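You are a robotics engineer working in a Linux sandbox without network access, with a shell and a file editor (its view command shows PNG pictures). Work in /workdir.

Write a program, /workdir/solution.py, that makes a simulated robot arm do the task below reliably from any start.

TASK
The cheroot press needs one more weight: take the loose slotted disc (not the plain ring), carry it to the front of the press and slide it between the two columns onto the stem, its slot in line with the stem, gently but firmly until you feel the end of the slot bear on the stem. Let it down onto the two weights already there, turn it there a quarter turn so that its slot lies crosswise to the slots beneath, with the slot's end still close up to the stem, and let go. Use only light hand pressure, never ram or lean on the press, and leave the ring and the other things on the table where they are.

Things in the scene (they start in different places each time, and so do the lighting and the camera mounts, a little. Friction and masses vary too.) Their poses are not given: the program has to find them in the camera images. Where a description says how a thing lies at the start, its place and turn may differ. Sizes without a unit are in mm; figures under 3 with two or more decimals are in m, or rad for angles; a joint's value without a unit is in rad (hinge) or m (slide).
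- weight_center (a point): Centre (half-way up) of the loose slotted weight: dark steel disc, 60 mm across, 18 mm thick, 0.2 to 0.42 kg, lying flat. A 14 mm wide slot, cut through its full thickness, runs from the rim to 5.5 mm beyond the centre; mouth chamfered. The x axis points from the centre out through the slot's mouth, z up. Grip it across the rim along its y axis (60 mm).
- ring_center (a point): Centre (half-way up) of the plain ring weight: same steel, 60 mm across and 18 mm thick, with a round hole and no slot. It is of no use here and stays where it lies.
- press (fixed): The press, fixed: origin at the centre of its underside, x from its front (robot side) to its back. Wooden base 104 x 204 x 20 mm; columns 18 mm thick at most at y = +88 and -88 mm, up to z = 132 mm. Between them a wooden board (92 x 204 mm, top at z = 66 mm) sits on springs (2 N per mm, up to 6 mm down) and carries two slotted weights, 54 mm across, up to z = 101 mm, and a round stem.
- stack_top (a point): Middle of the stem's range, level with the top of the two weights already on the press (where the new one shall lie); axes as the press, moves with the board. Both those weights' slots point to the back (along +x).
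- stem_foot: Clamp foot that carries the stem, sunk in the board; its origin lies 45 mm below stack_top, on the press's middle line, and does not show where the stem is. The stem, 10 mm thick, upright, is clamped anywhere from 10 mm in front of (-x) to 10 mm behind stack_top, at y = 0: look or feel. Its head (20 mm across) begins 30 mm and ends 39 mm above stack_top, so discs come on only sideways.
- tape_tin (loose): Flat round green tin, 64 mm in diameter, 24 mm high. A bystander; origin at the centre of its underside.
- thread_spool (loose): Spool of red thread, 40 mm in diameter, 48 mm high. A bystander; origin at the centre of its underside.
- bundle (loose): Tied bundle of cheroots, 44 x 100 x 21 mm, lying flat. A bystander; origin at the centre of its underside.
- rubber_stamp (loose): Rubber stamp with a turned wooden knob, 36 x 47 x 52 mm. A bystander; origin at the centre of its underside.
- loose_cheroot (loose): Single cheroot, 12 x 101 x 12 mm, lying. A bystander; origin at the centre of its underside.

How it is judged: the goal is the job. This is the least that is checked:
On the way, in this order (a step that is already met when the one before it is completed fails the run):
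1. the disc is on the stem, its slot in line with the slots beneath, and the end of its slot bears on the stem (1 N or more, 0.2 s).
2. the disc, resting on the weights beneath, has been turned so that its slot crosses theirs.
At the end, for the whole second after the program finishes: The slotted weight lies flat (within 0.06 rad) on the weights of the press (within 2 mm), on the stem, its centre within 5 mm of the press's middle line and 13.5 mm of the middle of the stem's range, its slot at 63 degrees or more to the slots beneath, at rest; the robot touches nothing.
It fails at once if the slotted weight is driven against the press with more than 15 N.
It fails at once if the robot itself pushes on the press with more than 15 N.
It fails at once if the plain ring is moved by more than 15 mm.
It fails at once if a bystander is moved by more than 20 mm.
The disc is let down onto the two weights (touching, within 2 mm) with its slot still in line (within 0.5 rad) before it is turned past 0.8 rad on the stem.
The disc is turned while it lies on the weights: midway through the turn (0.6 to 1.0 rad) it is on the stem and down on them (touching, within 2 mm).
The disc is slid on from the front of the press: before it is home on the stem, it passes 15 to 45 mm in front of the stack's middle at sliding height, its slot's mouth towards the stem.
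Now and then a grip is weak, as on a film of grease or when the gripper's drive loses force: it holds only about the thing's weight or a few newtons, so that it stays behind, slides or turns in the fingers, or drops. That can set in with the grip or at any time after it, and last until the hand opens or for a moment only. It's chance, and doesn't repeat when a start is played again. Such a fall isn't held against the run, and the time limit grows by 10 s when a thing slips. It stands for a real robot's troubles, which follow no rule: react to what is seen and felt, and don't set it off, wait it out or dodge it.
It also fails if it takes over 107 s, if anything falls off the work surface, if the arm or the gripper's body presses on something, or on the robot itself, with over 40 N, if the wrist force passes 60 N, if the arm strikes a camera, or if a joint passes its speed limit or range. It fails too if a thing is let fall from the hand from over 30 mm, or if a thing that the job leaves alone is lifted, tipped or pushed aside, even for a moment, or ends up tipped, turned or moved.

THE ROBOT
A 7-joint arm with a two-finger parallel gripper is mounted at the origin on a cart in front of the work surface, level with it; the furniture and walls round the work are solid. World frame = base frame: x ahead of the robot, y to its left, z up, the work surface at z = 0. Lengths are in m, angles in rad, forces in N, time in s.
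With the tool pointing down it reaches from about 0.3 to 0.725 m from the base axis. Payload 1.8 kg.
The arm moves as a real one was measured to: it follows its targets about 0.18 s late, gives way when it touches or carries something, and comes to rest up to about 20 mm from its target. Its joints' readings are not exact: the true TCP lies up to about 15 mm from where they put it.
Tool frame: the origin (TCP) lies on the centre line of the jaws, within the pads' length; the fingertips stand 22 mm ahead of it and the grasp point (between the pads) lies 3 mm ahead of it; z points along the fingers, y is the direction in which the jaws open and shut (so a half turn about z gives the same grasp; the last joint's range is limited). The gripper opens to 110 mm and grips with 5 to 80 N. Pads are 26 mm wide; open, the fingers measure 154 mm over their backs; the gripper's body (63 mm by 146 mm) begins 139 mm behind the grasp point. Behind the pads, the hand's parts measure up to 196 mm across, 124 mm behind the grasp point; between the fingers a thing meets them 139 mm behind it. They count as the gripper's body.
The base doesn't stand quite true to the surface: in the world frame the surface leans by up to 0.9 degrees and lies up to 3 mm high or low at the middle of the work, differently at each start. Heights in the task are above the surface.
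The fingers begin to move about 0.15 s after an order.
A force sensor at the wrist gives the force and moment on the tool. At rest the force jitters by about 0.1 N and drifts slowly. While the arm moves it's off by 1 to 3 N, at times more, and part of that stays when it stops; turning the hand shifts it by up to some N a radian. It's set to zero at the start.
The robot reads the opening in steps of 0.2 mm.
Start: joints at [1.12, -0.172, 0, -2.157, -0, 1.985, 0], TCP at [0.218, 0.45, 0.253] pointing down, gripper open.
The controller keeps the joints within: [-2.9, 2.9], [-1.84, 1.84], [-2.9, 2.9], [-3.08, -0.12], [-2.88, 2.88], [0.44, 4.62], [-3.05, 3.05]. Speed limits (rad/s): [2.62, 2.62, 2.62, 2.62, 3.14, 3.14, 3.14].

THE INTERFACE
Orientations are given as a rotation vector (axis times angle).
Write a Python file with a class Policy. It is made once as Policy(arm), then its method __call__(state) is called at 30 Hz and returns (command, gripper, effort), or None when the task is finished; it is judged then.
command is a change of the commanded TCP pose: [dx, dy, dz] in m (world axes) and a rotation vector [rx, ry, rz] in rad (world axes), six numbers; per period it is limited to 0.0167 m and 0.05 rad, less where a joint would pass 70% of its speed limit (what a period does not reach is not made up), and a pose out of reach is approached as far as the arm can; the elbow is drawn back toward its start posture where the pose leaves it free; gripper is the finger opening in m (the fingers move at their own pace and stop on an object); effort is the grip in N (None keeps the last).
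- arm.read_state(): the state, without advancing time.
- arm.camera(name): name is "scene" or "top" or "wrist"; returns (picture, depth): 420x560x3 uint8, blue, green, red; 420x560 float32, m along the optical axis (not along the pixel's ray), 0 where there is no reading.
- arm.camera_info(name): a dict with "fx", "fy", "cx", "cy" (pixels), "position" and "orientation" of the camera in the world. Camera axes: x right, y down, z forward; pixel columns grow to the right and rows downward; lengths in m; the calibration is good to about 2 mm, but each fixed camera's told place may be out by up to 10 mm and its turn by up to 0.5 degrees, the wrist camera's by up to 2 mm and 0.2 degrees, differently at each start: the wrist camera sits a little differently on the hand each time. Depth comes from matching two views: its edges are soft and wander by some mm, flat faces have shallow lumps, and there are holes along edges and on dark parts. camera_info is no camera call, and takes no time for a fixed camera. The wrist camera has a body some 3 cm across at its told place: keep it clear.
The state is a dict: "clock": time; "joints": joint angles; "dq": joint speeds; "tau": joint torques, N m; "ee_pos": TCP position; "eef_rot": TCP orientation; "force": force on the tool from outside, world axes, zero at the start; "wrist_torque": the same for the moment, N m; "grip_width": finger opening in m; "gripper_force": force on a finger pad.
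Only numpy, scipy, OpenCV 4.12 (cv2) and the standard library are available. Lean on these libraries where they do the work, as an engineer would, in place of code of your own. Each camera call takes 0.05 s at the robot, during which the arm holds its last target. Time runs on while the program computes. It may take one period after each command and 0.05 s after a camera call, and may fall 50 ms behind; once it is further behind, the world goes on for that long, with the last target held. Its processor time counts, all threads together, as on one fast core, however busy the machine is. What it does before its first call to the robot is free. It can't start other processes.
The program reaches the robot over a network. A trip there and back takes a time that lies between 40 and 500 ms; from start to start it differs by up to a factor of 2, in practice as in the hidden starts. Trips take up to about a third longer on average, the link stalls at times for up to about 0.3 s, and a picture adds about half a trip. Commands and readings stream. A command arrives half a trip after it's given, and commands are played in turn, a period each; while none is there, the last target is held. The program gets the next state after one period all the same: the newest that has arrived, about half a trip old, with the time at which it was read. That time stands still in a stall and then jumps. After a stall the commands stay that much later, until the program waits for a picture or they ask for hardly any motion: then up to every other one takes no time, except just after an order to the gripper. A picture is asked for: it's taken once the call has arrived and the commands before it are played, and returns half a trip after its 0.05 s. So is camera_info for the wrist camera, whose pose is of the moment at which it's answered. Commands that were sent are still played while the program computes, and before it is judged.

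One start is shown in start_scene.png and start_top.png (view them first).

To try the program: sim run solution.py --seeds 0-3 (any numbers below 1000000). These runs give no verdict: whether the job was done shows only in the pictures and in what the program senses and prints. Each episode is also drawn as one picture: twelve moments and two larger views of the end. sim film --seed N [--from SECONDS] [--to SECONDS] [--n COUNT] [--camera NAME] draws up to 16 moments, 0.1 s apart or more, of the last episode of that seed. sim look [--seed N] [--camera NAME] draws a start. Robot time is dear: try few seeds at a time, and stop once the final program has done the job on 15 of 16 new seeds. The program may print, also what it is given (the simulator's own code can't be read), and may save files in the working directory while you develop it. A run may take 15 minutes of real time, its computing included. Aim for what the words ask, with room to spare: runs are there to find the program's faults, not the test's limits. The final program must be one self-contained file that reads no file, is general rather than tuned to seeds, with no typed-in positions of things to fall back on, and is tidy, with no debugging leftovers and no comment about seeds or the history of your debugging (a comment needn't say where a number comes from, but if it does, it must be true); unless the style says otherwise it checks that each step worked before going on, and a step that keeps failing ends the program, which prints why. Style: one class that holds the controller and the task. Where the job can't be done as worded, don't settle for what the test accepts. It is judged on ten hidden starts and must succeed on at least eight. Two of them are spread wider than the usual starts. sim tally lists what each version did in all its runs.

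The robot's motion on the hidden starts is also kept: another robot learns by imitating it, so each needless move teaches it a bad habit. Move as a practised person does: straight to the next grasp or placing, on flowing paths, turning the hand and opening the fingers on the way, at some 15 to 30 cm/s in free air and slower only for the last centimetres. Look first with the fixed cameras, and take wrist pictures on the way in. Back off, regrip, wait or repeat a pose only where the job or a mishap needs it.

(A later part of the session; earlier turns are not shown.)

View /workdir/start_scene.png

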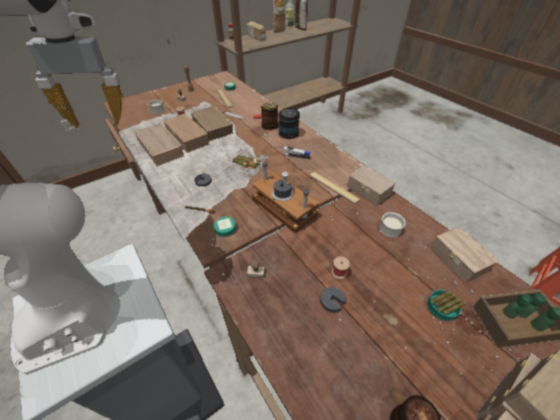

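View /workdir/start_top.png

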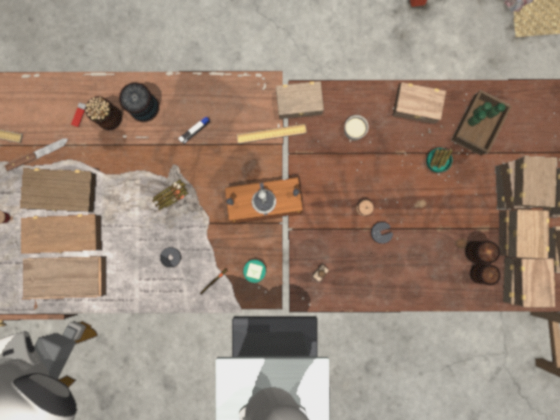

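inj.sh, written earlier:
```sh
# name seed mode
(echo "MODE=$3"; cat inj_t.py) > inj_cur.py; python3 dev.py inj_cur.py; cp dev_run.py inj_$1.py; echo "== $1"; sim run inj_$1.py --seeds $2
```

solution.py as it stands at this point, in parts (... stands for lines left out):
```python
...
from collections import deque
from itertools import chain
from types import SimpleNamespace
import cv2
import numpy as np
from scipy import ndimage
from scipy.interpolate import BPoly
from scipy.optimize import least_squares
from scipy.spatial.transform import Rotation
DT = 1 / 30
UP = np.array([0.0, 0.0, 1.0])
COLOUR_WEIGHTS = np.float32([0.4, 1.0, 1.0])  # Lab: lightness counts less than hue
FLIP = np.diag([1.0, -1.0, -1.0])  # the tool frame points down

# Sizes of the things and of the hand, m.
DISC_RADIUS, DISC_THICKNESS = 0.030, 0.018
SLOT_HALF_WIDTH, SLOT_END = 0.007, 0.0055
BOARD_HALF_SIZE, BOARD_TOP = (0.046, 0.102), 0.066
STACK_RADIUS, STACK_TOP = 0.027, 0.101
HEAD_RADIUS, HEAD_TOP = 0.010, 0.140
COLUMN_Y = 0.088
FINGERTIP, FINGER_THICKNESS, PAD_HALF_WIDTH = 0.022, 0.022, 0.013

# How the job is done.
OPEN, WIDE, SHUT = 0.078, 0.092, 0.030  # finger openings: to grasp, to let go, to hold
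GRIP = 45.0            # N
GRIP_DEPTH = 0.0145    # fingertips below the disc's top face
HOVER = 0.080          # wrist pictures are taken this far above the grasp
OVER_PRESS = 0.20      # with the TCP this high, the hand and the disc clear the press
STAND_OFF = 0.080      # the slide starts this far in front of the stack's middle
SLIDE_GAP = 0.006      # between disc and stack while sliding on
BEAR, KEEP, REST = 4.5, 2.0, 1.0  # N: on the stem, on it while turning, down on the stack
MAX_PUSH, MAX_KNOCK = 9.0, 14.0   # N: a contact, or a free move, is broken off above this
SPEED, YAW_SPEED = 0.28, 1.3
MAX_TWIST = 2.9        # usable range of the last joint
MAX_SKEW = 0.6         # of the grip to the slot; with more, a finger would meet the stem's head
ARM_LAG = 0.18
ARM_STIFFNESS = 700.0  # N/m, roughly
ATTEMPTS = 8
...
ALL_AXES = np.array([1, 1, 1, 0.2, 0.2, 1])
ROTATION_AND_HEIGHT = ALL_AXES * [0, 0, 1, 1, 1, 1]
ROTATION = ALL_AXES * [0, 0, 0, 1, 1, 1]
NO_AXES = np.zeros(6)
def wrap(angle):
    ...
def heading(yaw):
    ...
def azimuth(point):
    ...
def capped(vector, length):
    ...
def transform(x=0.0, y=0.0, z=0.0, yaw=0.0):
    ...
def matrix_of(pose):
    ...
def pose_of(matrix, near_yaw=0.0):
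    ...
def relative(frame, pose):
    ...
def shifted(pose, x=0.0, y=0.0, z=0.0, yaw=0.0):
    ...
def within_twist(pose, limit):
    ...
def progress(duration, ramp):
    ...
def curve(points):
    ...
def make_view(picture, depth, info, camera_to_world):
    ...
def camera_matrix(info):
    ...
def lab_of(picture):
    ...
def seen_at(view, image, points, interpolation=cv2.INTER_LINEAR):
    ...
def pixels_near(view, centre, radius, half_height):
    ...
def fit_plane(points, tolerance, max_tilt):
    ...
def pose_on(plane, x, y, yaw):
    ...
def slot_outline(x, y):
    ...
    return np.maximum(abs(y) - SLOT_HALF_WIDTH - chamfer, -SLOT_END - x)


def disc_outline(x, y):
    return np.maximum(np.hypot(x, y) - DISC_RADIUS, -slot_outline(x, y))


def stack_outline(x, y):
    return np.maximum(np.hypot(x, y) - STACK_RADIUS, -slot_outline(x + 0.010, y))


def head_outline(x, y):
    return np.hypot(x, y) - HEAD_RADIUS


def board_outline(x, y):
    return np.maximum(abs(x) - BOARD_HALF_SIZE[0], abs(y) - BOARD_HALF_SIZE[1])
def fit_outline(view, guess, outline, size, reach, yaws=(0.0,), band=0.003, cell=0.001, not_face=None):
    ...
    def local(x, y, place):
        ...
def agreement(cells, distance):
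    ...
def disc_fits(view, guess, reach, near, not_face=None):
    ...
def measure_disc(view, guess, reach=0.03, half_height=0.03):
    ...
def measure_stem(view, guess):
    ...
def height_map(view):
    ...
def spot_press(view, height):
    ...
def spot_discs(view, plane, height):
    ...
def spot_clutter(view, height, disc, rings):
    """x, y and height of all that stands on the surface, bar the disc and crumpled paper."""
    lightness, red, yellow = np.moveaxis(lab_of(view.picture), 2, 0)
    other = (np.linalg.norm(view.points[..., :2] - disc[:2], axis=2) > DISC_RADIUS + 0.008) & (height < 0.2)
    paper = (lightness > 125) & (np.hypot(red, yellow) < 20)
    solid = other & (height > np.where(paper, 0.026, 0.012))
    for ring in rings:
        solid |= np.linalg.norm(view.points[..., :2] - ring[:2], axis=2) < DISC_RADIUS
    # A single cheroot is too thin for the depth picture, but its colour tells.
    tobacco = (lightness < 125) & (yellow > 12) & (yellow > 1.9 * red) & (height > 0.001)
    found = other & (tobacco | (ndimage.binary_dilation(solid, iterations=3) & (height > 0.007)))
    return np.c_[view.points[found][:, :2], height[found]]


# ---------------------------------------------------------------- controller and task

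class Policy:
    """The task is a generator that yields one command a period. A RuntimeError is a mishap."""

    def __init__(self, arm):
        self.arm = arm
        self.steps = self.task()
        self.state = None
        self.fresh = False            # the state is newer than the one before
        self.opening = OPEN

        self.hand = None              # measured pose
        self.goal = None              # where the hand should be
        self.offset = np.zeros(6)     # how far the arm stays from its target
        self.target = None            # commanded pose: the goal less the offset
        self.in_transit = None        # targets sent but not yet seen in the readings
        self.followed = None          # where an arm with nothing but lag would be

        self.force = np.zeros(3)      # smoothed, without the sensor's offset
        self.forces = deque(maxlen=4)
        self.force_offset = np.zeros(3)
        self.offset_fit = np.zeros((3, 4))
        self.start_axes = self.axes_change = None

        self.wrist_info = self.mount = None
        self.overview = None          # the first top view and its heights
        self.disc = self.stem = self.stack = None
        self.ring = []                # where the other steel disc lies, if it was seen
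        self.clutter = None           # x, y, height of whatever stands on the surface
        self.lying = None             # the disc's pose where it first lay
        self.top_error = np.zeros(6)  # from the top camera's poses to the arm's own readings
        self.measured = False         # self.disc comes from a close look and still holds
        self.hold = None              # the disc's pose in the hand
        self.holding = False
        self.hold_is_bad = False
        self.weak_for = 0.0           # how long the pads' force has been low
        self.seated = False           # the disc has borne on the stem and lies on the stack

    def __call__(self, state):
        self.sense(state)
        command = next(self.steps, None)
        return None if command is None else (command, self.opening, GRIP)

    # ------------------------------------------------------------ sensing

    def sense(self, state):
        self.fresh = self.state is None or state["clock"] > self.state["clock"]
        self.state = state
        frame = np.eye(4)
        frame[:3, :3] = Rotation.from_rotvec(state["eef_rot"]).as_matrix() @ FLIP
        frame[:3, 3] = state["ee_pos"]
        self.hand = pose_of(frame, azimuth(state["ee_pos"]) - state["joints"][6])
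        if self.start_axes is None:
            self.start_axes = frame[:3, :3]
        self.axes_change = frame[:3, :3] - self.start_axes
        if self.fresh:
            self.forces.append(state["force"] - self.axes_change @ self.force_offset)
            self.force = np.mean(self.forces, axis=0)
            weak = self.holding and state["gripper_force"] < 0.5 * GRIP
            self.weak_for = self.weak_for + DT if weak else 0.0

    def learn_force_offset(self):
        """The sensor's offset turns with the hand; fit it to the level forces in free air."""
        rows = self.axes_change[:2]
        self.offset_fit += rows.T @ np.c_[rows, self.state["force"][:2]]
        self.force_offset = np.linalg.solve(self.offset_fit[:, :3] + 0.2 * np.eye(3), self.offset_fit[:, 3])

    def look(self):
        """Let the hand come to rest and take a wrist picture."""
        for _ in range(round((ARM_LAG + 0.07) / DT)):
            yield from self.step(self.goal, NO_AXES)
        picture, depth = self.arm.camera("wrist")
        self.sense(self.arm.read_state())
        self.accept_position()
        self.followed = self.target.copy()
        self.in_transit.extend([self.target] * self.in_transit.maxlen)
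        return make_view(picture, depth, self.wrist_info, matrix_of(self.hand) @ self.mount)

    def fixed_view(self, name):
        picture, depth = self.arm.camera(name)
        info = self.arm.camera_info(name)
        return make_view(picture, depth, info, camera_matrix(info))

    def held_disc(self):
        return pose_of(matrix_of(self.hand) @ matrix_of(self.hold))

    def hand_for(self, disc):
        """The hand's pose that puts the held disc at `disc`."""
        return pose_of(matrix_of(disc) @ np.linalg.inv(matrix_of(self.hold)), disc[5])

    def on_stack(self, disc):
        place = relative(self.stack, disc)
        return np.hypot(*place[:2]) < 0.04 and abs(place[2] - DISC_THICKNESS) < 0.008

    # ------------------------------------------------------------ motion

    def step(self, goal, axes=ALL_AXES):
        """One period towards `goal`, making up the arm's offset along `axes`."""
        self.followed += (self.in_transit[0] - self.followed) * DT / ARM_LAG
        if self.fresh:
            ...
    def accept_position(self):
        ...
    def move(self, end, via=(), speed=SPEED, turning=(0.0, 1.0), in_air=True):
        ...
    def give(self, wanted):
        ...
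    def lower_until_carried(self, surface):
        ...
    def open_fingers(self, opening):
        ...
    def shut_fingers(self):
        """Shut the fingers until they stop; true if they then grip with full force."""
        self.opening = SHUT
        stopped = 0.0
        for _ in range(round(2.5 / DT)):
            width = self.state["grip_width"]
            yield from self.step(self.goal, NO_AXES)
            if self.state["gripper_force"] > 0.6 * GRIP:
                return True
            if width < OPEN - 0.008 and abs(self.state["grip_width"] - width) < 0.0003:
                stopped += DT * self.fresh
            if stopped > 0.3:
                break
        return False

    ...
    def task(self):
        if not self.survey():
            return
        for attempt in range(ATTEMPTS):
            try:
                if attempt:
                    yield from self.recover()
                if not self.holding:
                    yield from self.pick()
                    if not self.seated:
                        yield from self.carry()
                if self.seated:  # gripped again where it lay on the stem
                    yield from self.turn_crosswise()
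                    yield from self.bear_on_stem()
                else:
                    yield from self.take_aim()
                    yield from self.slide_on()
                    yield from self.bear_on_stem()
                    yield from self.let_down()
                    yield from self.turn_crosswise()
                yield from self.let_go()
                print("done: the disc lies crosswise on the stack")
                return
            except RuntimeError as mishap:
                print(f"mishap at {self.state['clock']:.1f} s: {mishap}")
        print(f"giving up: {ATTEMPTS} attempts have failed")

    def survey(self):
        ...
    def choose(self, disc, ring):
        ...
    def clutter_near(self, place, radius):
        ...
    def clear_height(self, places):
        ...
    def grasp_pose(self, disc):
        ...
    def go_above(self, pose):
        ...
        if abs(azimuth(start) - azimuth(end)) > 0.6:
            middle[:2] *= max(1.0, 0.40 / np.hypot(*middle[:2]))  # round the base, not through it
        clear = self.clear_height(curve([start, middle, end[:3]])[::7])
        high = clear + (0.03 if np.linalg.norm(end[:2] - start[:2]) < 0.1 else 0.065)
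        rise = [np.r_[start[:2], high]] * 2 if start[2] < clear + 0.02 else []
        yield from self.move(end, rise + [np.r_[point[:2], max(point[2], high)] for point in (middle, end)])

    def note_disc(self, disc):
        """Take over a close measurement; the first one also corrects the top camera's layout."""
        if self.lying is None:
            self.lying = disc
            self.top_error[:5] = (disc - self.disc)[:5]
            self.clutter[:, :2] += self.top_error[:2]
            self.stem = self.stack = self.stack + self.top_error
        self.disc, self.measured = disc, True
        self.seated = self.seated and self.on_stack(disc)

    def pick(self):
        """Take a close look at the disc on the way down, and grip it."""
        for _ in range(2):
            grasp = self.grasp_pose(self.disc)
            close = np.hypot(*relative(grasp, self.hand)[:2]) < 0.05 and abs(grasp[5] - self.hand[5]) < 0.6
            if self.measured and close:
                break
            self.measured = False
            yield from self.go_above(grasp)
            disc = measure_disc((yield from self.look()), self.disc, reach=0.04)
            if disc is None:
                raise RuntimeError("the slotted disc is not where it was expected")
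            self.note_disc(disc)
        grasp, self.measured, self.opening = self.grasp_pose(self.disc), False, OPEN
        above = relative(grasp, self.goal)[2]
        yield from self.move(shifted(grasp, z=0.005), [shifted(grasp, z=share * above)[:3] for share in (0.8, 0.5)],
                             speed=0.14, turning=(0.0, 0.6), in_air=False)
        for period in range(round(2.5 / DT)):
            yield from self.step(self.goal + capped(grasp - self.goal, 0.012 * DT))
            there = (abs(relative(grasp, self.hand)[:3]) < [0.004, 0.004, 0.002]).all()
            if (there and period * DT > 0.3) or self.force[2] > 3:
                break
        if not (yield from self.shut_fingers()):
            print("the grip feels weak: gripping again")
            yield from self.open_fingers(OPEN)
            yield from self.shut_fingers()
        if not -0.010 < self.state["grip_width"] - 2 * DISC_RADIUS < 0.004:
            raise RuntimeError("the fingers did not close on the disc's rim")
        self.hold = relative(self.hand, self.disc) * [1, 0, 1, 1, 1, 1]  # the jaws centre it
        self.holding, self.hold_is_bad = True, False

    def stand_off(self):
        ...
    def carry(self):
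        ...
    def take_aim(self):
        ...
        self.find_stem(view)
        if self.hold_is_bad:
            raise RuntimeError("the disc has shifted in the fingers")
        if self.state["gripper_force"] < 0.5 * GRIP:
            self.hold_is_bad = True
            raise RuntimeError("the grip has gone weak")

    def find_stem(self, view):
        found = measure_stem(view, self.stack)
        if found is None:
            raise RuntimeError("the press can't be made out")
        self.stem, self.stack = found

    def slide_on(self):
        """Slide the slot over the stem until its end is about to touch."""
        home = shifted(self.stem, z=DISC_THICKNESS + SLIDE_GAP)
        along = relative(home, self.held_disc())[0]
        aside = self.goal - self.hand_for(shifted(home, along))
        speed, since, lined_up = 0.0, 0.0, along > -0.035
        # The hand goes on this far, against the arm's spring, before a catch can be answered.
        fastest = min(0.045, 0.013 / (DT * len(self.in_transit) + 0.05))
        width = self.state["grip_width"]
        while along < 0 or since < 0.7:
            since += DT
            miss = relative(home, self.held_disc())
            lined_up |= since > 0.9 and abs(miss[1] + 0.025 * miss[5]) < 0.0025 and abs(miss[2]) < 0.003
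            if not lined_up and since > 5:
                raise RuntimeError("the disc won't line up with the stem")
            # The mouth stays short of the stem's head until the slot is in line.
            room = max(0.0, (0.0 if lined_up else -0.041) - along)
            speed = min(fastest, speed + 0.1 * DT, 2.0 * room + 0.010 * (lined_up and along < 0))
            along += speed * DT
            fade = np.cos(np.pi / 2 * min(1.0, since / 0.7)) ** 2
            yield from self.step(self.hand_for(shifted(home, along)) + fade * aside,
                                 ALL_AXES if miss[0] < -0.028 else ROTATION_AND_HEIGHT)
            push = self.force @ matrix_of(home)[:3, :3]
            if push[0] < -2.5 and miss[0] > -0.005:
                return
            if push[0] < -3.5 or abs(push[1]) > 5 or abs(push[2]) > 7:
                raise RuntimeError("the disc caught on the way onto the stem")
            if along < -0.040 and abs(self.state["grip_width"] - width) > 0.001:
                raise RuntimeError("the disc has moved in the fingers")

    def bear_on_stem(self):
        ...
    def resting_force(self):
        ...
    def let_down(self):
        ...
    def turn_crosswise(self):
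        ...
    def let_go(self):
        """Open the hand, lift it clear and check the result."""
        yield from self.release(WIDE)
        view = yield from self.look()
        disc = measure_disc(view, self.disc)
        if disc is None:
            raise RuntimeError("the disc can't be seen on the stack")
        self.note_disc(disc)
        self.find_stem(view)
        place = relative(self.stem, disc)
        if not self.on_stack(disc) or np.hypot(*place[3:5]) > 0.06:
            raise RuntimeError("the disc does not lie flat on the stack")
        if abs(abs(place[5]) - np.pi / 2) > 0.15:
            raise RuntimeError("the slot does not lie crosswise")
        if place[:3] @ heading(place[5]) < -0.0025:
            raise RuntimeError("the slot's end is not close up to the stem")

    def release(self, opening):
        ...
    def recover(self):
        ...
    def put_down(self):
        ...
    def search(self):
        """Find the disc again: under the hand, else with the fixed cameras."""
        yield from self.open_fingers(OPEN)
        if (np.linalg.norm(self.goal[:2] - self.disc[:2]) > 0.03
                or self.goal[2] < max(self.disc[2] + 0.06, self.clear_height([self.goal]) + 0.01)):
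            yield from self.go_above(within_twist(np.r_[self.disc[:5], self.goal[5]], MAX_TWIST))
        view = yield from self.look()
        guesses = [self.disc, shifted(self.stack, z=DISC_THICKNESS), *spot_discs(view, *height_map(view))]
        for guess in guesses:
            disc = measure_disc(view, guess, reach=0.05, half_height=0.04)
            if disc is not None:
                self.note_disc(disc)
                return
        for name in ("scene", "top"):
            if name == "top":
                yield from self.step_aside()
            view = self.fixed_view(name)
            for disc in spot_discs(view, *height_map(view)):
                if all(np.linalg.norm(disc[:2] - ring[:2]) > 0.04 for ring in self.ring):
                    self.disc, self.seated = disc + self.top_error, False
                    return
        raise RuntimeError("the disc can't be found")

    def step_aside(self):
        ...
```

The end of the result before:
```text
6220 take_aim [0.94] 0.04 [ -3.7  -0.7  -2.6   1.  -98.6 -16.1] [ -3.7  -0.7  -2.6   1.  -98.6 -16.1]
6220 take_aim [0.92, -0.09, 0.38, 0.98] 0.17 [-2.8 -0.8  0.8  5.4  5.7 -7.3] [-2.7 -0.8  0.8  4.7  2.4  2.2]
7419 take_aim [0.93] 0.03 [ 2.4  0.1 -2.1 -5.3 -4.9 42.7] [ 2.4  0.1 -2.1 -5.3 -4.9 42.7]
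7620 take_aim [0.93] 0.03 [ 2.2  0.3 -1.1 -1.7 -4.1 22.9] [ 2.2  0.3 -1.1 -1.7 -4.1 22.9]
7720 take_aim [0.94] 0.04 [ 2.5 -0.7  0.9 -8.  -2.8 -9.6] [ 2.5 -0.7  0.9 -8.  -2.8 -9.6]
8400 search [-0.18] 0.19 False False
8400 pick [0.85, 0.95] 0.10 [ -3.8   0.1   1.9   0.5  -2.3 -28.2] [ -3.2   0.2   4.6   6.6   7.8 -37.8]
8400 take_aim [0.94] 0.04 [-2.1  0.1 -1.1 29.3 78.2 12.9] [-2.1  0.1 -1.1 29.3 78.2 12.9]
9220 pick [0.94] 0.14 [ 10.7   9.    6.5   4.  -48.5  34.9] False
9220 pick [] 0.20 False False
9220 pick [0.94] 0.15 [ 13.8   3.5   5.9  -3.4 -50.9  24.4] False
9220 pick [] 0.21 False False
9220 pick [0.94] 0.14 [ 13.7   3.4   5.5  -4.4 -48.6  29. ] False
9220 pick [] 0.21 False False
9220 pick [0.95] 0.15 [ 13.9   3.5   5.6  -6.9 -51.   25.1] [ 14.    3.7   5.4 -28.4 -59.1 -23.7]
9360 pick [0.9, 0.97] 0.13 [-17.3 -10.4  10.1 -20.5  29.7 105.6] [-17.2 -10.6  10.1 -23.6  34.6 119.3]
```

```bash
cd /workdir; python3 - <<'E'
s=open('solution.py').read()
def rep(a,b):
    global s
    assert s.count(a)==1,a
    s=s.replace(a,b)
rep('''    # ------------------------------------------------------------ motion''','''    def find_disc(self, view, guess, **where):
        """Measure the loose disc and take note of it; false if it isn't there."""
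        disc = measure_disc(view, guess, **where)
        if disc is None:
            return False
        place = relative(self.stack, disc)
        if np.hypot(*place[:2]) < 0.03 and abs(place[2]) < DISC_THICKNESS / 2:
            return False  # that is the upper of the press's own weights
        if self.lying is None:  # the first close look also corrects the top camera's layout
            self.lying = disc
            self.top_error[:5] = (disc - self.disc)[:5]
            self.clutter[:, :2] += self.top_error[:2]
            self.stem = self.stack = self.stack + self.top_error
        self.disc, self.measured = disc, True
        self.seated = self.seated and self.on_stack(disc)
        return True

    def find_stem(self, view):
        found = measure_stem(view, self.stack)
        if found is None:
            raise RuntimeError("the press can't be made out")
        self.stem, self.stack = found

    # ------------------------------------------------------------ motion''')
i=s.rindex('    def find_stem');j=s.index('    def slide_on');s=s[:i]+s[j:]
i=s.index('    def note_disc');j=s.index('    def pick');s=s[:i]+s[j:]
rep('''            disc = measure_disc((yield from self.look()), self.disc, reach=0.04)
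            if disc is None:
                raise RuntimeError("the slotted disc is not where it was expected")
            self.note_disc(disc)
''','''            if not self.find_disc((yield from self.look()), self.disc, reach=0.04):
                raise RuntimeError("the slotted disc is not where it was expected")
''')
rep('''        disc = measure_disc(view, self.disc)
        if disc is None:
            raise RuntimeError("the disc can't be seen on the stack")
        self.note_disc(disc)
''','''        if not self.find_disc(view, self.disc):
            raise RuntimeError("the disc can't be seen on the stack")
''')
rep('''        place = relative(self.stem, disc)
        if not self.on_stack(disc) or''','''        place = relative(self.stem, self.disc)
        if not self.on_stack(self.disc) or''')
rep('''        for guess in guesses:
            disc = measure_disc(view, guess, reach=0.05, half_height=0.04)
            if disc is not None:
                self.note_disc(disc)
                return
''','''        if any(self.find_disc(view, guess, reach=0.05, half_height=0.04) for guess in guesses):
            return
''')
rep('''        self.opening = SHUT
        stopped = 0.0
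        for _ in range(round(2.5 / DT)):
''','''        pace = 0.05 if self.on_stack(self.disc) else 0.5  # on the stem the disc can't give way
        stopped = 0.0
        for _ in range(round(3 / DT)):
            self.opening = max(SHUT, self.opening - pace * DT)
''')
rep('''            if self.state["gripper_force"] > 0.6 * GRIP:
                return True
''','''            if self.state["gripper_force"] > 0.6 * GRIP:
                self.opening = SHUT
                return True
''')
rep("if stopped > 0.3:","if stopped > 0.3 and self.opening == SHUT:")
rep("self.move(shifted(grasp, z=0.005)","self.move(shifted(grasp, z=0.002)")
rep('''                print(f"mishap at {self.state['clock']:.1f} s: {mishap}")
        print(f"giving up: {ATTEMPTS} attempts have failed")''','''                reason = str(mishap)
                print(f"mishap at {self.state['clock']:.1f} s: {reason}")
        print(f"giving up after {ATTEMPTS} attempts: {reason}")''')
i=s.index('def stack_outline');j=s.index('def head_outline');s=s[:i]+s[j:]
rep("STACK_RADIUS, STACK_TOP = 0.027, 0.101","STACK_TOP = 0.101")
open('solution.py','w').write(s)
E
awk 'length>120' solution.py; sed -n '/^class Policy/,$p' solution.py
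```

```bash
cd /workdir; bash inj.sh d 100 "('turn_crosswise',lambda s,t,r:t>.1,.063,9)"; python3 dev.py; sim run dev_run.py --seeds 101-103
```

```text
class Policy:
    """The task is a generator that yields one command a period. A RuntimeError is a mishap."""

    def __init__(self, arm):
        self.arm = arm
        self.steps = self.task()
        self.state = None
        self.fresh = False            # the state is newer than the one before
        self.opening = OPEN

        self.hand = None              # measured pose
        self.goal = None              # where the hand should be
        self.offset = np.zeros(6)     # how far the arm stays from its target
        self.target = None            # commanded pose: the goal less the offset
        self.in_transit = None        # targets sent but not yet seen in the readings
        self.followed = None          # where an arm with nothing but lag would be

        self.force = np.zeros(3)      # smoothed, without the sensor's offset
        self.forces = deque(maxlen=4)
        self.force_offset = np.zeros(3)
        self.offset_fit = np.zeros((3, 4))
        self.start_axes = self.axes_change = None

        self.wrist_info = self.mount = None
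        self.overview = None          # the first top view and its heights
        self.disc = self.stem = self.stack = None
        self.ring = []                # where the other steel disc lies, if it was seen
        self.clutter = None           # x, y, height of whatever stands on the surface
        self.lying = None             # the disc's pose where it first lay
        self.top_error = np.zeros(6)  # from the top camera's poses to the arm's own readings
        self.measured = False         # self.disc comes from a close look and still holds
        self.hold = None              # the disc's pose in the hand
        self.holding = False
        self.hold_is_bad = False
        self.weak_for = 0.0           # how long the pads' force has been low
        self.seated = False           # the disc has borne on the stem and lies on the stack

    def __call__(self, state):
        self.sense(state)
        command = next(self.steps, None)
        return None if command is None else (command, self.opening, GRIP)

    # ------------------------------------------------------------ sensing

    def sense(self, state):
        self.fresh = self.state is None or state["clock"] > self.state["clock"]
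        self.state = state
        frame = np.eye(4)
        frame[:3, :3] = Rotation.from_rotvec(state["eef_rot"]).as_matrix() @ FLIP
        frame[:3, 3] = state["ee_pos"]
        self.hand = pose_of(frame, azimuth(state["ee_pos"]) - state["joints"][6])
        if self.start_axes is None:
            self.start_axes = frame[:3, :3]
        self.axes_change = frame[:3, :3] - self.start_axes
        if self.fresh:
            self.forces.append(state["force"] - self.axes_change @ self.force_offset)
            self.force = np.mean(self.forces, axis=0)
            weak = self.holding and state["gripper_force"] < 0.5 * GRIP
            self.weak_for = self.weak_for + DT if weak else 0.0

    def learn_force_offset(self):
        """The sensor's offset turns with the hand; fit it to the level forces in free air."""
        rows = self.axes_change[:2]
        self.offset_fit += rows.T @ np.c_[rows, self.state["force"][:2]]
        self.force_offset = np.linalg.solve(self.offset_fit[:, :3] + 0.2 * np.eye(3), self.offset_fit[:, 3])

    def look(self):
        """Let the hand come to rest and take a wrist picture."""
        for _ in range(round((ARM_LAG + 0.07) / DT)):
            yield from self.step(self.goal, NO_AXES)
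        picture, depth = self.arm.camera("wrist")
        self.sense(self.arm.read_state())
        self.accept_position()
        self.followed = self.target.copy()
        self.in_transit.extend([self.target] * self.in_transit.maxlen)
        return make_view(picture, depth, self.wrist_info, matrix_of(self.hand) @ self.mount)

    def fixed_view(self, name):
        picture, depth = self.arm.camera(name)
        info = self.arm.camera_info(name)
        return make_view(picture, depth, info, camera_matrix(info))

    def held_disc(self):
        return pose_of(matrix_of(self.hand) @ matrix_of(self.hold))

    def hand_for(self, disc):
        """The hand's pose that puts the held disc at `disc`."""
        return pose_of(matrix_of(disc) @ np.linalg.inv(matrix_of(self.hold)), disc[5])

    def on_stack(self, disc):
        place = relative(self.stack, disc)
        return np.hypot(*place[:2]) < 0.04 and abs(place[2] - DISC_THICKNESS) < 0.008

    def find_disc(self, view, guess, **where):
        """Measure the loose disc and take note of it; false if it isn't there."""
        disc = measure_disc(view, guess, **where)
        if disc is None:
            return False
        place = relative(self.stack, disc)
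        if np.hypot(*place[:2]) < 0.03 and abs(place[2]) < DISC_THICKNESS / 2:
            return False  # that is the upper of the press's own weights
        if self.lying is None:  # the first close look also corrects the top camera's layout
            self.lying = disc
            self.top_error[:5] = (disc - self.disc)[:5]
            self.clutter[:, :2] += self.top_error[:2]
            self.stem = self.stack = self.stack + self.top_error
        self.disc, self.measured = disc, True
        self.seated = self.seated and self.on_stack(disc)
        return True

    def find_stem(self, view):
        found = measure_stem(view, self.stack)
        if found is None:
            raise RuntimeError("the press can't be made out")
        self.stem, self.stack = found

    # ------------------------------------------------------------ motion

    def step(self, goal, axes=ALL_AXES):
        """One period towards `goal`, making up the arm's offset along `axes`."""
        self.followed += (self.in_transit[0] - self.followed) * DT / ARM_LAG
        if self.fresh:
            # A misjudged delay looks like an offset along the motion, so that part counts less.
            pace = (self.target - self.followed) / (ARM_LAG + DT * len(self.in_transit))
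            speed = np.linalg.norm(pace[:3])
            error = self.hand - self.followed - self.offset
            error[:3] -= pace[:3] * (pace[:3] @ error[:3]) / (speed ** 2 + 0.012 ** 2)
            error[5] /= 1 + (pace[5] / 0.1) ** 2
            self.offset += error * axes * DT / 0.3 / (1 + (speed / 0.09) ** 2)
        self.goal = np.array(goal)
        change = self.goal - self.offset - self.target
        target = self.target + np.r_[capped(change[:3], 0.016), capped(change[3:], 0.049)]
        turn = Rotation.from_matrix(matrix_of(target)[:3, :3] @ matrix_of(self.target)[:3, :3].T)
        command = np.r_[target[:3] - self.target[:3], turn.as_rotvec()]
        self.target = target
        self.in_transit.append(target)
        yield command
        if self.holding and self.state["grip_width"] < 2 * DISC_RADIUS - 0.012:
            self.holding = False
            self.disc = np.r_[self.held_disc()[:2], self.lying[2:5], self.held_disc()[5]]
            raise RuntimeError("the disc slipped out of the fingers")

    def accept_position(self):
        """Plan on from where the hand has come to rest, leaving the arm's target as it is."""
        self.goal, self.offset = self.hand.copy(), self.hand - self.target

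    def move(self, end, via=(), speed=SPEED, turning=(0.0, 1.0), in_air=True):
        """Flow along a curve to `end`; the hand turns during the `turning` part of the way."""
        start = self.goal.copy()
        path = curve([start[:3], *via, end[:3]])
        length = np.r_[0.0, np.cumsum(np.linalg.norm(np.diff(path, axis=0), axis=1) + 1e-9)]
        twist = end[5] - azimuth(end) - start[5] + azimuth(start)
        turn = max(np.linalg.norm(end[3:] - start[3:]), 0.8 * abs(twist))
        cruise = max(length[-1] / speed, turn / YAW_SPEED / np.ptp(turning))
        ramp = np.clip(cruise, 0.25, 0.5)
        for share in progress(cruise + ramp, ramp):
            position = [np.interp(share * length[-1], length, axis) for axis in path.T]
            turned = np.interp(share, turning, (0.0, 1.0))
            goal = np.r_[position, start[3:] + turned * (end[3:] - start[3:])]
            yield from self.step(within_twist(goal, MAX_TWIST + 0.05))
            if in_air and self.fresh and self.hand[2] > 0.07:
                self.learn_force_offset()
            if np.linalg.norm(self.force) > (MAX_KNOCK if in_air else MAX_PUSH):
                raise RuntimeError("the hand ran into something")
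            if in_air and self.weak_for > 0.25 and not self.hold_is_bad:
                self.hold_is_bad = True
                raise RuntimeError("the grip has gone weak")

    def give(self, wanted):
        """This period's shift of the goal that brings the force on the hand towards `wanted`."""
        if np.linalg.norm(self.force) > MAX_PUSH:
            raise RuntimeError("a contact became too hard")
        delay = DT * len(self.in_transit) + ARM_LAG
        speed = capped(self.force - wanted, 5.0) * 0.9 / (ARM_STIFFNESS * max(delay, 0.4))
        return np.r_[speed * DT * self.fresh, 0.0, 0.0, 0.0]

    def lower_until_carried(self, surface):
        """Let the disc down on `surface`; true once that takes its weight."""
        carried = 0.0
        for _ in range(round(6 / DT)):
            yield from self.step(self.goal + self.give(1.2 * REST * UP), ROTATION)
            gap = relative(surface, self.held_disc())[2] - DISC_THICKNESS
            carried = carried + DT * self.fresh if self.force[2] > 0 else 0.0
            if carried > (0.1 if gap < 0.001 else 0.8):
                return True
            if gap < -0.009:
                break
        return False

    def open_fingers(self, opening):
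        self.holding, self.opening = False, opening
        for _ in range(round(2 / DT)):
            yield from self.step(self.goal, NO_AXES)
            if self.state["grip_width"] > 2 * DISC_RADIUS + 0.008:
                return
        raise RuntimeError("the fingers did not open")

    def shut_fingers(self):
        """Shut the fingers until they stop; true if they then grip with full force."""
        pace = 0.05 if self.on_stack(self.disc) else 0.5  # on the stem the disc can't give way
        stopped = 0.0
        for _ in range(round(3 / DT)):
            self.opening = max(SHUT, self.opening - pace * DT)
            width = self.state["grip_width"]
            yield from self.step(self.goal, NO_AXES)
            if self.state["gripper_force"] > 0.6 * GRIP:
                self.opening = SHUT
                return True
            if width < OPEN - 0.008 and abs(self.state["grip_width"] - width) < 0.0003:
                stopped += DT * self.fresh
            if stopped > 0.3 and self.opening == SHUT:
                break
        return False

    # ------------------------------------------------------------ the task

    def task(self):
        if not self.survey():
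            return
        for attempt in range(ATTEMPTS):
            try:
                if attempt:
                    yield from self.recover()
                if not self.holding:
                    yield from self.pick()
                    if not self.seated:
                        yield from self.carry()
                if self.seated:  # gripped again where it lay on the stem
                    yield from self.turn_crosswise()
                    yield from self.bear_on_stem()
                else:
                    yield from self.take_aim()
                    yield from self.slide_on()
                    yield from self.bear_on_stem()
                    yield from self.let_down()
                    yield from self.turn_crosswise()
                yield from self.let_go()
                print("done: the disc lies crosswise on the stack")
                return
            except RuntimeError as mishap:
                reason = str(mishap)
                print(f"mishap at {self.state['clock']:.1f} s: {reason}")
        print(f"giving up after {ATTEMPTS} attempts: {reason}")

    def survey(self):
        """Note the wrist camera's mount and the link's delay; find press and disc from above."""
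        self.goal, self.target, self.followed = self.hand.copy(), self.hand.copy(), self.hand.copy()
        self.wrist_info = self.arm.camera_info("wrist")
        self.mount = np.linalg.inv(matrix_of(self.hand)) @ camera_matrix(self.wrist_info)
        asked = self.arm.read_state()["clock"]
        view = self.fixed_view("top")
        # The first answer shows half a trip; a picture takes one and a half. A stall only adds.
        trip = min(2 * (asked - self.state["clock"]), (self.arm.read_state()["clock"] - asked - 0.05) / 1.5)
        periods = round(np.clip(trip, 0.04, 0.6) / DT) + 1
        self.in_transit = deque([self.target] * periods, maxlen=periods)
        for attempt in range(3):
            if attempt:
                view = self.fixed_view("top")
            plane, height = height_map(view)
            self.stem = self.stack = spot_press(view, height)
            discs = spot_discs(view, plane, height)
            if self.stack is not None and discs:
                self.overview = view, height
                self.choose(discs[0], discs[1:2])
                return True
        print("giving up: the top camera doesn't show both the press and the disc")
        return False

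    def choose(self, disc, ring):
        """Take `disc` for the slotted one, and all else on the surface for clutter."""
        self.disc, self.ring = disc, ring
        self.clutter = spot_clutter(*self.overview, disc, ring)

    def clutter_near(self, place, radius):
        near = self.clutter - np.r_[place[:2], 0.0]
        return near[np.hypot(near[:, 0], near[:, 1]) < radius]

    def clear_height(self, places):
        """The TCP height at which the fingertips just pass over all that stands near these places."""
        tallest = [np.sort(np.r_[np.zeros(5), self.clutter_near(place, 0.09)[:, 2]])[-5] for place in places]
        return max(tallest) + self.top_error[2] + FINGERTIP

    def grasp_pose(self, disc):
        """Across the rim, camera over the mouth; skewed only for the last joint or for room."""
        yaws = azimuth(disc) + np.linspace(-MAX_TWIST, MAX_TWIST, 581)
        skew = abs(wrap(yaws - disc[5]))
        pad_on_mouth = abs(skew - np.pi / 2) < 0.6
        cost = skew + 0.02 * abs(yaws - self.hand[5]) + 10 * pad_on_mouth
        if not self.on_stack(disc):
            near = self.clutter_near(disc, 0.075)[:, :2]
            along = near @ [np.cos(yaws), np.sin(yaws)]
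            across = near @ [-np.sin(yaws), np.cos(yaws)]
            cost += 0.04 * ((abs(along) < PAD_HALF_WIDTH + 0.006)
                            & (abs(across) < OPEN / 2 + FINGER_THICKNESS + 0.004)).sum(0)
        return shifted(np.r_[disc[:5], yaws[cost.argmin()]], z=FINGERTIP - GRIP_DEPTH)

    def go_above(self, pose):
        """Move to a viewpoint over `pose`, passing well above whatever is on the way."""
        end = shifted(pose, z=HOVER)
        end[2] = max(end[2], self.clear_height([end]) + 0.03)
        start = self.goal[:3]
        middle = (start + end[:3]) / 2
        if abs(azimuth(start) - azimuth(end)) > 0.6:
            middle[:2] *= max(1.0, 0.40 / np.hypot(*middle[:2]))  # round the base, not through it
        clear = self.clear_height(curve([start, middle, end[:3]])[::7])
        high = clear + (0.03 if np.linalg.norm(end[:2] - start[:2]) < 0.1 else 0.065)
        rise = [np.r_[start[:2], high]] * 2 if start[2] < clear + 0.02 else []
        yield from self.move(end, rise + [np.r_[point[:2], max(point[2], high)] for point in (middle, end)])

    def pick(self):
        """Take a close look at the disc on the way down, and grip it."""
        for _ in range(2):
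            grasp = self.grasp_pose(self.disc)
            close = np.hypot(*relative(grasp, self.hand)[:2]) < 0.05 and abs(grasp[5] - self.hand[5]) < 0.6
            if self.measured and close:
                break
            self.measured = False
            yield from self.go_above(grasp)
            if not self.find_disc((yield from self.look()), self.disc, reach=0.04):
                raise RuntimeError("the slotted disc is not where it was expected")
        grasp, self.measured, self.opening = self.grasp_pose(self.disc), False, OPEN
        above = relative(grasp, self.goal)[2]
        yield from self.move(shifted(grasp, z=0.002), [shifted(grasp, z=share * above)[:3] for share in (0.8, 0.5)],
                             speed=0.14, turning=(0.0, 0.6), in_air=False)
        for period in range(round(2.5 / DT)):
            yield from self.step(self.goal + capped(grasp - self.goal, 0.012 * DT))
            there = (abs(relative(grasp, self.hand)[:3]) < [0.004, 0.004, 0.002]).all()
            if (there and period * DT > 0.3) or self.force[2] > 3:
                break
        if not (yield from self.shut_fingers()):
            print("the grip feels weak: gripping again")
            yield from self.open_fingers(OPEN)
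            yield from self.shut_fingers()
        if not -0.010 < self.state["grip_width"] - 2 * DISC_RADIUS < 0.004:
            raise RuntimeError("the fingers did not close on the disc's rim")
        self.hold = relative(self.hand, self.disc) * [1, 0, 1, 1, 1, 1]  # the jaws centre it
        self.holding, self.hold_is_bad = True, False

    def stand_off(self):
        return self.hand_for(shifted(self.stack, -STAND_OFF, 0.0, DISC_THICKNESS + SLIDE_GAP + 0.010))

    def carry(self):
        """Bring the disc round the columns to the front of the press."""
        if self.on_stack(self.disc):
            yield from self.move(shifted(self.goal, z=SLIDE_GAP + 0.003), speed=0.02, in_air=False)
            return
        start, end = self.goal[:3], self.stand_off()
        if abs(self.hold[5]) > MAX_SKEW:
            yield from self.move(np.r_[start[:2], OVER_PRESS, self.goal[3:]])
            self.hold_is_bad = True
            raise RuntimeError("there was only room for a grip that doesn't suit the press")
        columns = np.array([shifted(self.stack, y=y)[:2] for y in (-COLUMN_Y, COLUMN_Y)])
        side = relative(self.stack, self.goal)[1]
        berth = np.clip(np.linalg.norm(columns - start[:2], axis=1).min() - 0.005, 0.085, 0.105)
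        for swing in np.arange(0.10, 0.26, 0.02):
            via = [np.r_[xy[:2], end[2]] for xy in (start, start, shifted(self.stack, -swing, 0.6 * side),
                                                    shifted(self.stack, -swing, 0.1 * side))]
            if np.linalg.norm(curve([start, *via, end[:3]])[:, None, :2] - columns, axis=2).min() > berth:
                break
        else:
            via = [np.r_[xy[:2], OVER_PRESS + 0.05] for xy in (start, start, start, end, end)]
        crowded = (self.clutter_near(start, 0.08)[:, 2] > 0.03).sum() > 5
        yield from self.move(end, via, turning=(0.3 if crowded else 0.08, 1.0))

    def take_aim(self):
        """Measure the held disc and the stem in one picture."""
        view = yield from self.look()
        disc = measure_disc(view, self.held_disc(), reach=0.02, half_height=0.02)
        if disc is not None:
            self.hold = relative(self.hand, disc)
        self.hold_is_bad = (disc is None or abs(self.hold[0]) > 0.010 or self.hold[2] < 0.008 - FINGERTIP
                            or np.hypot(*self.hold[3:5]) > 0.15 or abs(self.hold[5]) > MAX_SKEW + 0.05)
        self.find_stem(view)
        if self.hold_is_bad:
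            raise RuntimeError("the disc has shifted in the fingers")
        if self.state["gripper_force"] < 0.5 * GRIP:
            self.hold_is_bad = True
            raise RuntimeError("the grip has gone weak")

    def slide_on(self):
        """Slide the slot over the stem until its end is about to touch."""
        home = shifted(self.stem, z=DISC_THICKNESS + SLIDE_GAP)
        along = relative(home, self.held_disc())[0]
        aside = self.goal - self.hand_for(shifted(home, along))
        speed, since, lined_up = 0.0, 0.0, along > -0.035
        # The hand goes on this far, against the arm's spring, before a catch can be answered.
        fastest = min(0.045, 0.013 / (DT * len(self.in_transit) + 0.05))
        width = self.state["grip_width"]
        while along < 0 or since < 0.7:
            since += DT
            miss = relative(home, self.held_disc())
            lined_up |= since > 0.9 and abs(miss[1] + 0.025 * miss[5]) < 0.0025 and abs(miss[2]) < 0.003
            if not lined_up and since > 5:
                raise RuntimeError("the disc won't line up with the stem")
            # The mouth stays short of the stem's head until the slot is in line.
            room = max(0.0, (0.0 if lined_up else -0.041) - along)
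            speed = min(fastest, speed + 0.1 * DT, 2.0 * room + 0.010 * (lined_up and along < 0))
            along += speed * DT
            fade = np.cos(np.pi / 2 * min(1.0, since / 0.7)) ** 2
            yield from self.step(self.hand_for(shifted(home, along)) + fade * aside,
                                 ALL_AXES if miss[0] < -0.028 else ROTATION_AND_HEIGHT)
            push = self.force @ matrix_of(home)[:3, :3]
            if push[0] < -2.5 and miss[0] > -0.005:
                return
            if push[0] < -3.5 or abs(push[1]) > 5 or abs(push[2]) > 7:
                raise RuntimeError("the disc caught on the way onto the stem")
            if along < -0.040 and abs(self.state["grip_width"] - width) > 0.001:
                raise RuntimeError("the disc has moved in the fingers")

    def bear_on_stem(self):
        """Push until the slot's end is felt to bear on the stem: a steady force and no advance."""
        slot = heading(self.held_disc()[5])
        felt = deque(maxlen=round(0.4 / DT))
        for _ in range(round(6 / DT)):
            upward = self.resting_force() if self.seated else self.force[2]
            yield from self.step(self.goal + self.give(upward * UP - BEAR * slot),
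                                 ROTATION if self.seated else ROTATION_AND_HEIGHT)
            along = (self.held_disc() - self.stem)[:3] @ slot
            if -self.force @ slot < 0.65 * BEAR or along < -0.005:
                felt.clear()
            elif self.fresh:
                felt.append(along)
            if len(felt) == felt.maxlen and np.ptp(felt) < 0.001:
                return
            if along > 0.008:
                break
        raise RuntimeError("the slot's end was not felt to bear on the stem")

    def resting_force(self):
        """The upward force to aim for while the disc lies on the stack."""
        return np.clip(self.force[2], REST, 2 * REST)

    def let_down(self):
        self.seated = yield from self.lower_until_carried(self.stem)
        if not self.seated:
            raise RuntimeError("the stack was not felt to carry the disc")

    def turn_crosswise(self):
        """Turn the disc about the stem, keeping it down and the slot's end up to the stem."""
        disc = self.held_disc()
        now = relative(self.stem, disc)[5]
        angle = (np.pi / 2 if now > -0.5 else -np.pi / 2) - now
        pivot = np.r_[disc[:3], self.stem[3:]]
        lever, start_yaw = matrix_of(relative(pivot, self.goal)), self.goal[5]
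        given = np.zeros(6)
        shares = progress(abs(angle) / 0.9 + 0.5, 0.5)
        for period, share in enumerate(np.r_[shares, np.ones(round(1.5 / DT))]):
            disc = self.held_disc()
            slot = heading(disc[5])
            turning = period < len(shares)
            crosswise = abs(abs(relative(self.stem, disc)[5]) - np.pi / 2) < 0.07
            if not turning and crosswise and -self.force @ slot > 0.6 * KEEP:
                return
            if np.linalg.norm(disc[:3] - pivot[:3]) > 0.012:
                raise RuntimeError("the hand has strayed from the stem: the disc slips in the fingers")
            given += self.give(self.resting_force() * UP - (KEEP if turning else 1.5 * KEEP) * slot)
            goal = pose_of(matrix_of(pivot) @ transform(yaw=share * angle) @ lever, start_yaw + share * angle)
            yield from self.step(goal + given, ROTATION)

    def let_go(self):
        """Open the hand, lift it clear and check the result."""
        yield from self.release(WIDE)
        view = yield from self.look()
        if not self.find_disc(view, self.disc):
            raise RuntimeError("the disc can't be seen on the stack")
        self.find_stem(view)
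        place = relative(self.stem, self.disc)
        if not self.on_stack(self.disc) or np.hypot(*place[3:5]) > 0.06:
            raise RuntimeError("the disc does not lie flat on the stack")
        if abs(abs(place[5]) - np.pi / 2) > 0.15:
            raise RuntimeError("the slot does not lie crosswise")
        if place[:3] @ heading(place[5]) < -0.0025:
            raise RuntimeError("the slot's end is not close up to the stem")

    def release(self, opening):
        self.disc = self.held_disc()
        self.accept_position()
        yield from self.open_fingers(opening)
        yield from self.move(shifted(self.goal, z=0.065), speed=0.15, in_air=False)

    # ------------------------------------------------------------ mishaps

    def recover(self):
        """Get to where the job can go on: the disc held in front of the press, or lying measured."""
        if np.linalg.norm(self.force) > 6 or np.hypot(*self.force[:2]) > 3:  # ease off first
            for _ in range(round(0.5 / DT)):
                yield from self.step(np.r_[self.hand[:3], self.goal[3:]], NO_AXES)
        if self.holding:
            place = relative(self.stem, self.held_disc())
            if self.seated:
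                yield from self.release(OPEN)
            elif abs(place[1]) < 0.014 and -0.014 < place[0] < 0.03:
                yield from self.lower_until_carried(self.stem)
                yield from self.release(OPEN)
            else:
                if np.hypot(*place[:2]) < STAND_OFF - 0.015:
                    back = (STAND_OFF + place[0]) * heading(self.stem[5])
                    yield from self.move(self.goal - np.r_[back, 0, 0, 0], speed=0.06, in_air=False)
                if not self.hold_is_bad:
                    yield from self.move(self.stand_off())
                    return
                yield from self.put_down()
        if self.lying is None and self.ring:  # no slot was seen from close by: try the other disc
            self.choose(self.ring[0], [self.disc])
        elif not self.measured:
            yield from self.search()

    def put_down(self):
        """Lay the disc on the nearest free patch, to grip it afresh."""
        spots = [shifted(self.stack, x, y) for x in np.arange(-0.26, -0.12, 0.02) for y in np.arange(-0.3, 0.31, 0.02)]
        spots = [spot for spot in spots if spot[0] > 0.33 and np.hypot(*spot[:2]) > 0.35]
        if np.linalg.norm(self.lying[:2] - self.goal[:2]) < 0.15 or not spots:
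            spots.append(self.lying)
        spot = min(spots, key=lambda spot: np.linalg.norm(spot[:2] - self.goal[:2])
                   + 0.01 * len(self.clutter_near(spot, 0.072)))
        surface = np.r_[spot[:2], self.lying[2] - DISC_THICKNESS, self.lying[3:5], self.stack[5]]
        # Leave room below for a disc that hangs askew or has slid down.
        end = shifted(surface, z=DISC_THICKNESS + FINGERTIP - GRIP_DEPTH + 0.022, yaw=np.clip(-self.hold[5], -2, 2))
        height = max(self.goal[2], end[2])
        yield from self.move(end, [np.r_[end[:2], height]] * 4, speed=0.18, turning=(0.0, 0.6))
        yield from self.lower_until_carried(surface)
        yield from self.release(OPEN)

    def search(self):
        """Find the disc again: under the hand, else with the fixed cameras."""
        yield from self.open_fingers(OPEN)
        if (np.linalg.norm(self.goal[:2] - self.disc[:2]) > 0.03
                or self.goal[2] < max(self.disc[2] + 0.06, self.clear_height([self.goal]) + 0.01)):
            yield from self.go_above(within_twist(np.r_[self.disc[:5], self.goal[5]], MAX_TWIST))
        view = yield from self.look()
        guesses = [self.disc, shifted(self.stack, z=DISC_THICKNESS), *spot_discs(view, *height_map(view))]
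        if any(self.find_disc(view, guess, reach=0.05, half_height=0.04) for guess in guesses):
            return
        for name in ("scene", "top"):
            if name == "top":
                yield from self.step_aside()
            view = self.fixed_view(name)
            for disc in spot_discs(view, *height_map(view)):
                if all(np.linalg.norm(disc[:2] - ring[:2]) > 0.04 for ring in self.ring):
                    self.disc, self.seated = disc + self.top_error, False
                    return
        raise RuntimeError("the disc can't be found")

    def step_aside(self):
        """Swing the arm out of the top camera's sight of the place where the disc was lost."""
        turn = azimuth(self.disc) + (0.9 if self.disc[1] < 0 else -0.9)
        yield from self.go_above(np.r_[0.45 * heading(turn)[:2], OVER_PRESS - 0.03, 0.0, 0.0, turn])
```

```text
== d
seed 100: ran (31.47 s, 0.37 s of it while the program computed)
  peaks (forces smoothed over 0.04 s; joint_speed as a share of its limit): {'wrist_N': 5.73, 'joint_speed': 0.56}
  printed:
    pick 5.7 hold [ 0. -0. -9.  1.  1.  2.] w 0.0559 F [0.5 0.6 0.6] tr 7
    aim 7.8 hold [ -1.   0. -11.   2.  -2.  17.] stem [ 8.9 -0.1] F [-0.1 -1.6 -3.7]
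    slide_on 10.5 [ -6.8  -1.1  22.6  -1.8 -29.4   3. ] Fmax 4.0
    bear_on_stem 12.2 [ 4.6 -2.5 22.8 -8.9  8.4  0.5] Fmax 4.7
    let_down 14.2 [ 3.5 -1.8 13.5 -1.9  5.1  1.2] Fmax 5.0
    INJECT 14.3
    mishap at 17.6 s: the hand has strayed from the stem: the disc slips in the fingers
    found 19.7 [ 0.5625  0.1194  0.1254 -0.0109 -0.0175  0.6073] True
    pick 24.9 hold [-1. -0. -8. -2. -8. -4.] w 0.0562 F [-0.9  1.1  0.9] tr 7
    turn_crosswise 26.6 [   5.    -3.6   14.3  -12.2   -1.3 1509.8] Fmax 1.9
    bear_on_stem 27.9 [   5.2   -3.2   14.1  -12.3   -2.1 1569.4] Fmax 3.9
    END 30.0 [   1.8    0.5   17.8   -3.    12.1 1572.7]
    done: the disc lies crosswise on the stack
    log 7520
seed 100 drawn, picture: /workdir/pics/film_50_100.png
1 run
seed 101: ran (22.02 s, 0.34 s of it while the program computed)
  peaks (forces smoothed over 0.04 s; joint_speed as a share of its limit): {'wrist_N': 5.91, 'joint_speed': 0.28}
  printed:
    pick 5.7 hold [-3. -0. -7. -5. -7.  1.] w 0.0562 F [ 0.8 -0.5  0.4] tr 8
    aim 8.7 hold [ -5.  -1.  -9. -10.  -5.  27.] stem [-3.7 -0. ] F [-0.2 -1.5 -3.3]
    slide_on 11.5 [-8.3 -1.6 23.5 -1.5 -7.   8.7] Fmax 4.1
    bear_on_stem 12.9 [ 2.5 -2.2 22.6  7.8 24.3 -2.3] Fmax 5.0
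    let_down 14.7 [ 1.9 -2.1 16.1 15.4 16.2 -6.5] Fmax 5.8
    turn_crosswise 18.0 [   4.2   -2.6   15.5   -0.7   -2.5 1608.2] Fmax 4.4
    END 20.5 [   1.6    0.2   18.1   -1.7    1.7 1605. ]
    done: the disc lies crosswise on the stack
    log 9220
seed 102: ran (24.02 s, 0.34 s of it while the program computed)
  peaks (forces smoothed over 0.04 s; joint_speed as a share of its limit): {'wrist_N': 5.05, 'joint_speed': 0.47}
  printed:
    pick 6.8 hold [ 3.  0. -9.  5. -2. 15.] w 0.0564 F [-0.3  0.4  0.8] tr 9
    aim 10.2 hold [  4.   0. -10.   8. -19.  31.] stem [3.5 0. ] F [-0.   0.2 -2.9]
    slide_on 13.1 [ -8.8  -2.2  23.3 -12.8 -24.6   3.5] Fmax 2.9
    bear_on_stem 14.6 [ 2.4 -1.8 21.8 -9.1 14.3  0. ] Fmax 4.3
    let_down 16.9 [ 1.5 -1.2 14.4 -3.3  6.4 -0.3] Fmax 5.1
    turn_crosswise 20.2 [   1.6   -0.2   13.8   11.9    8.6 1604.6] Fmax 3.8
    END 22.5 [   1.2    0.2   18.1    4.    -1.3 1595. ]
    done: the disc lies crosswise on the stack
    log 7780
seed 103: ran (22.59 s, 0.22 s of it while the program computed)
  peaks (forces smoothed over 0.04 s; joint_speed as a share of its limit): {'wrist_N': 4.52, 'joint_speed': 0.28}
  printed:
    pick 5.0 hold [ 1.  0. -9.  3.  4.  6.] w 0.0562 F [-0.7  1.  -0.1] tr 9
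    aim 7.8 hold [ -1.  -1. -10.   6.   1.  27.] stem [6.6 0. ] F [ 0.9 -1.6 -2.3]
    mishap at 8.0 s: the disc has moved in the fingers
    aim 9.0 hold [ -1.  -1. -10.   3.  -2.  31.] stem [ 7.2 -0.2] F [-0.2  0.2 -2.6]
    slide_on 11.8 [-7.6 -0.1 23.5  1.2  0.2  0.4] Fmax 2.8
    bear_on_stem 13.5 [ 3.  -0.9 23.   2.1 20.4 -0.2] Fmax 4.2
    let_down 15.4 [ 2.4 -1.6 16.   3.6 13.5 -1.9] Fmax 4.6
    turn_crosswise 18.6 [   4.7    0.8   15.9    1.3   -1.5 1560.5] Fmax 3.5
    END 21.1 [   1.8    0.9   17.9   -0.9    7.1 1562.2]
    done: the disc lies crosswise on the stack
    log 6520
seed 101 drawn, picture: /workdir/pics/film_53_101.png
seed 102 drawn, picture: /workdir/pics/film_53_102.png
seed 103 drawn, picture: /workdir/pics/film_53_103.png
3 run
```

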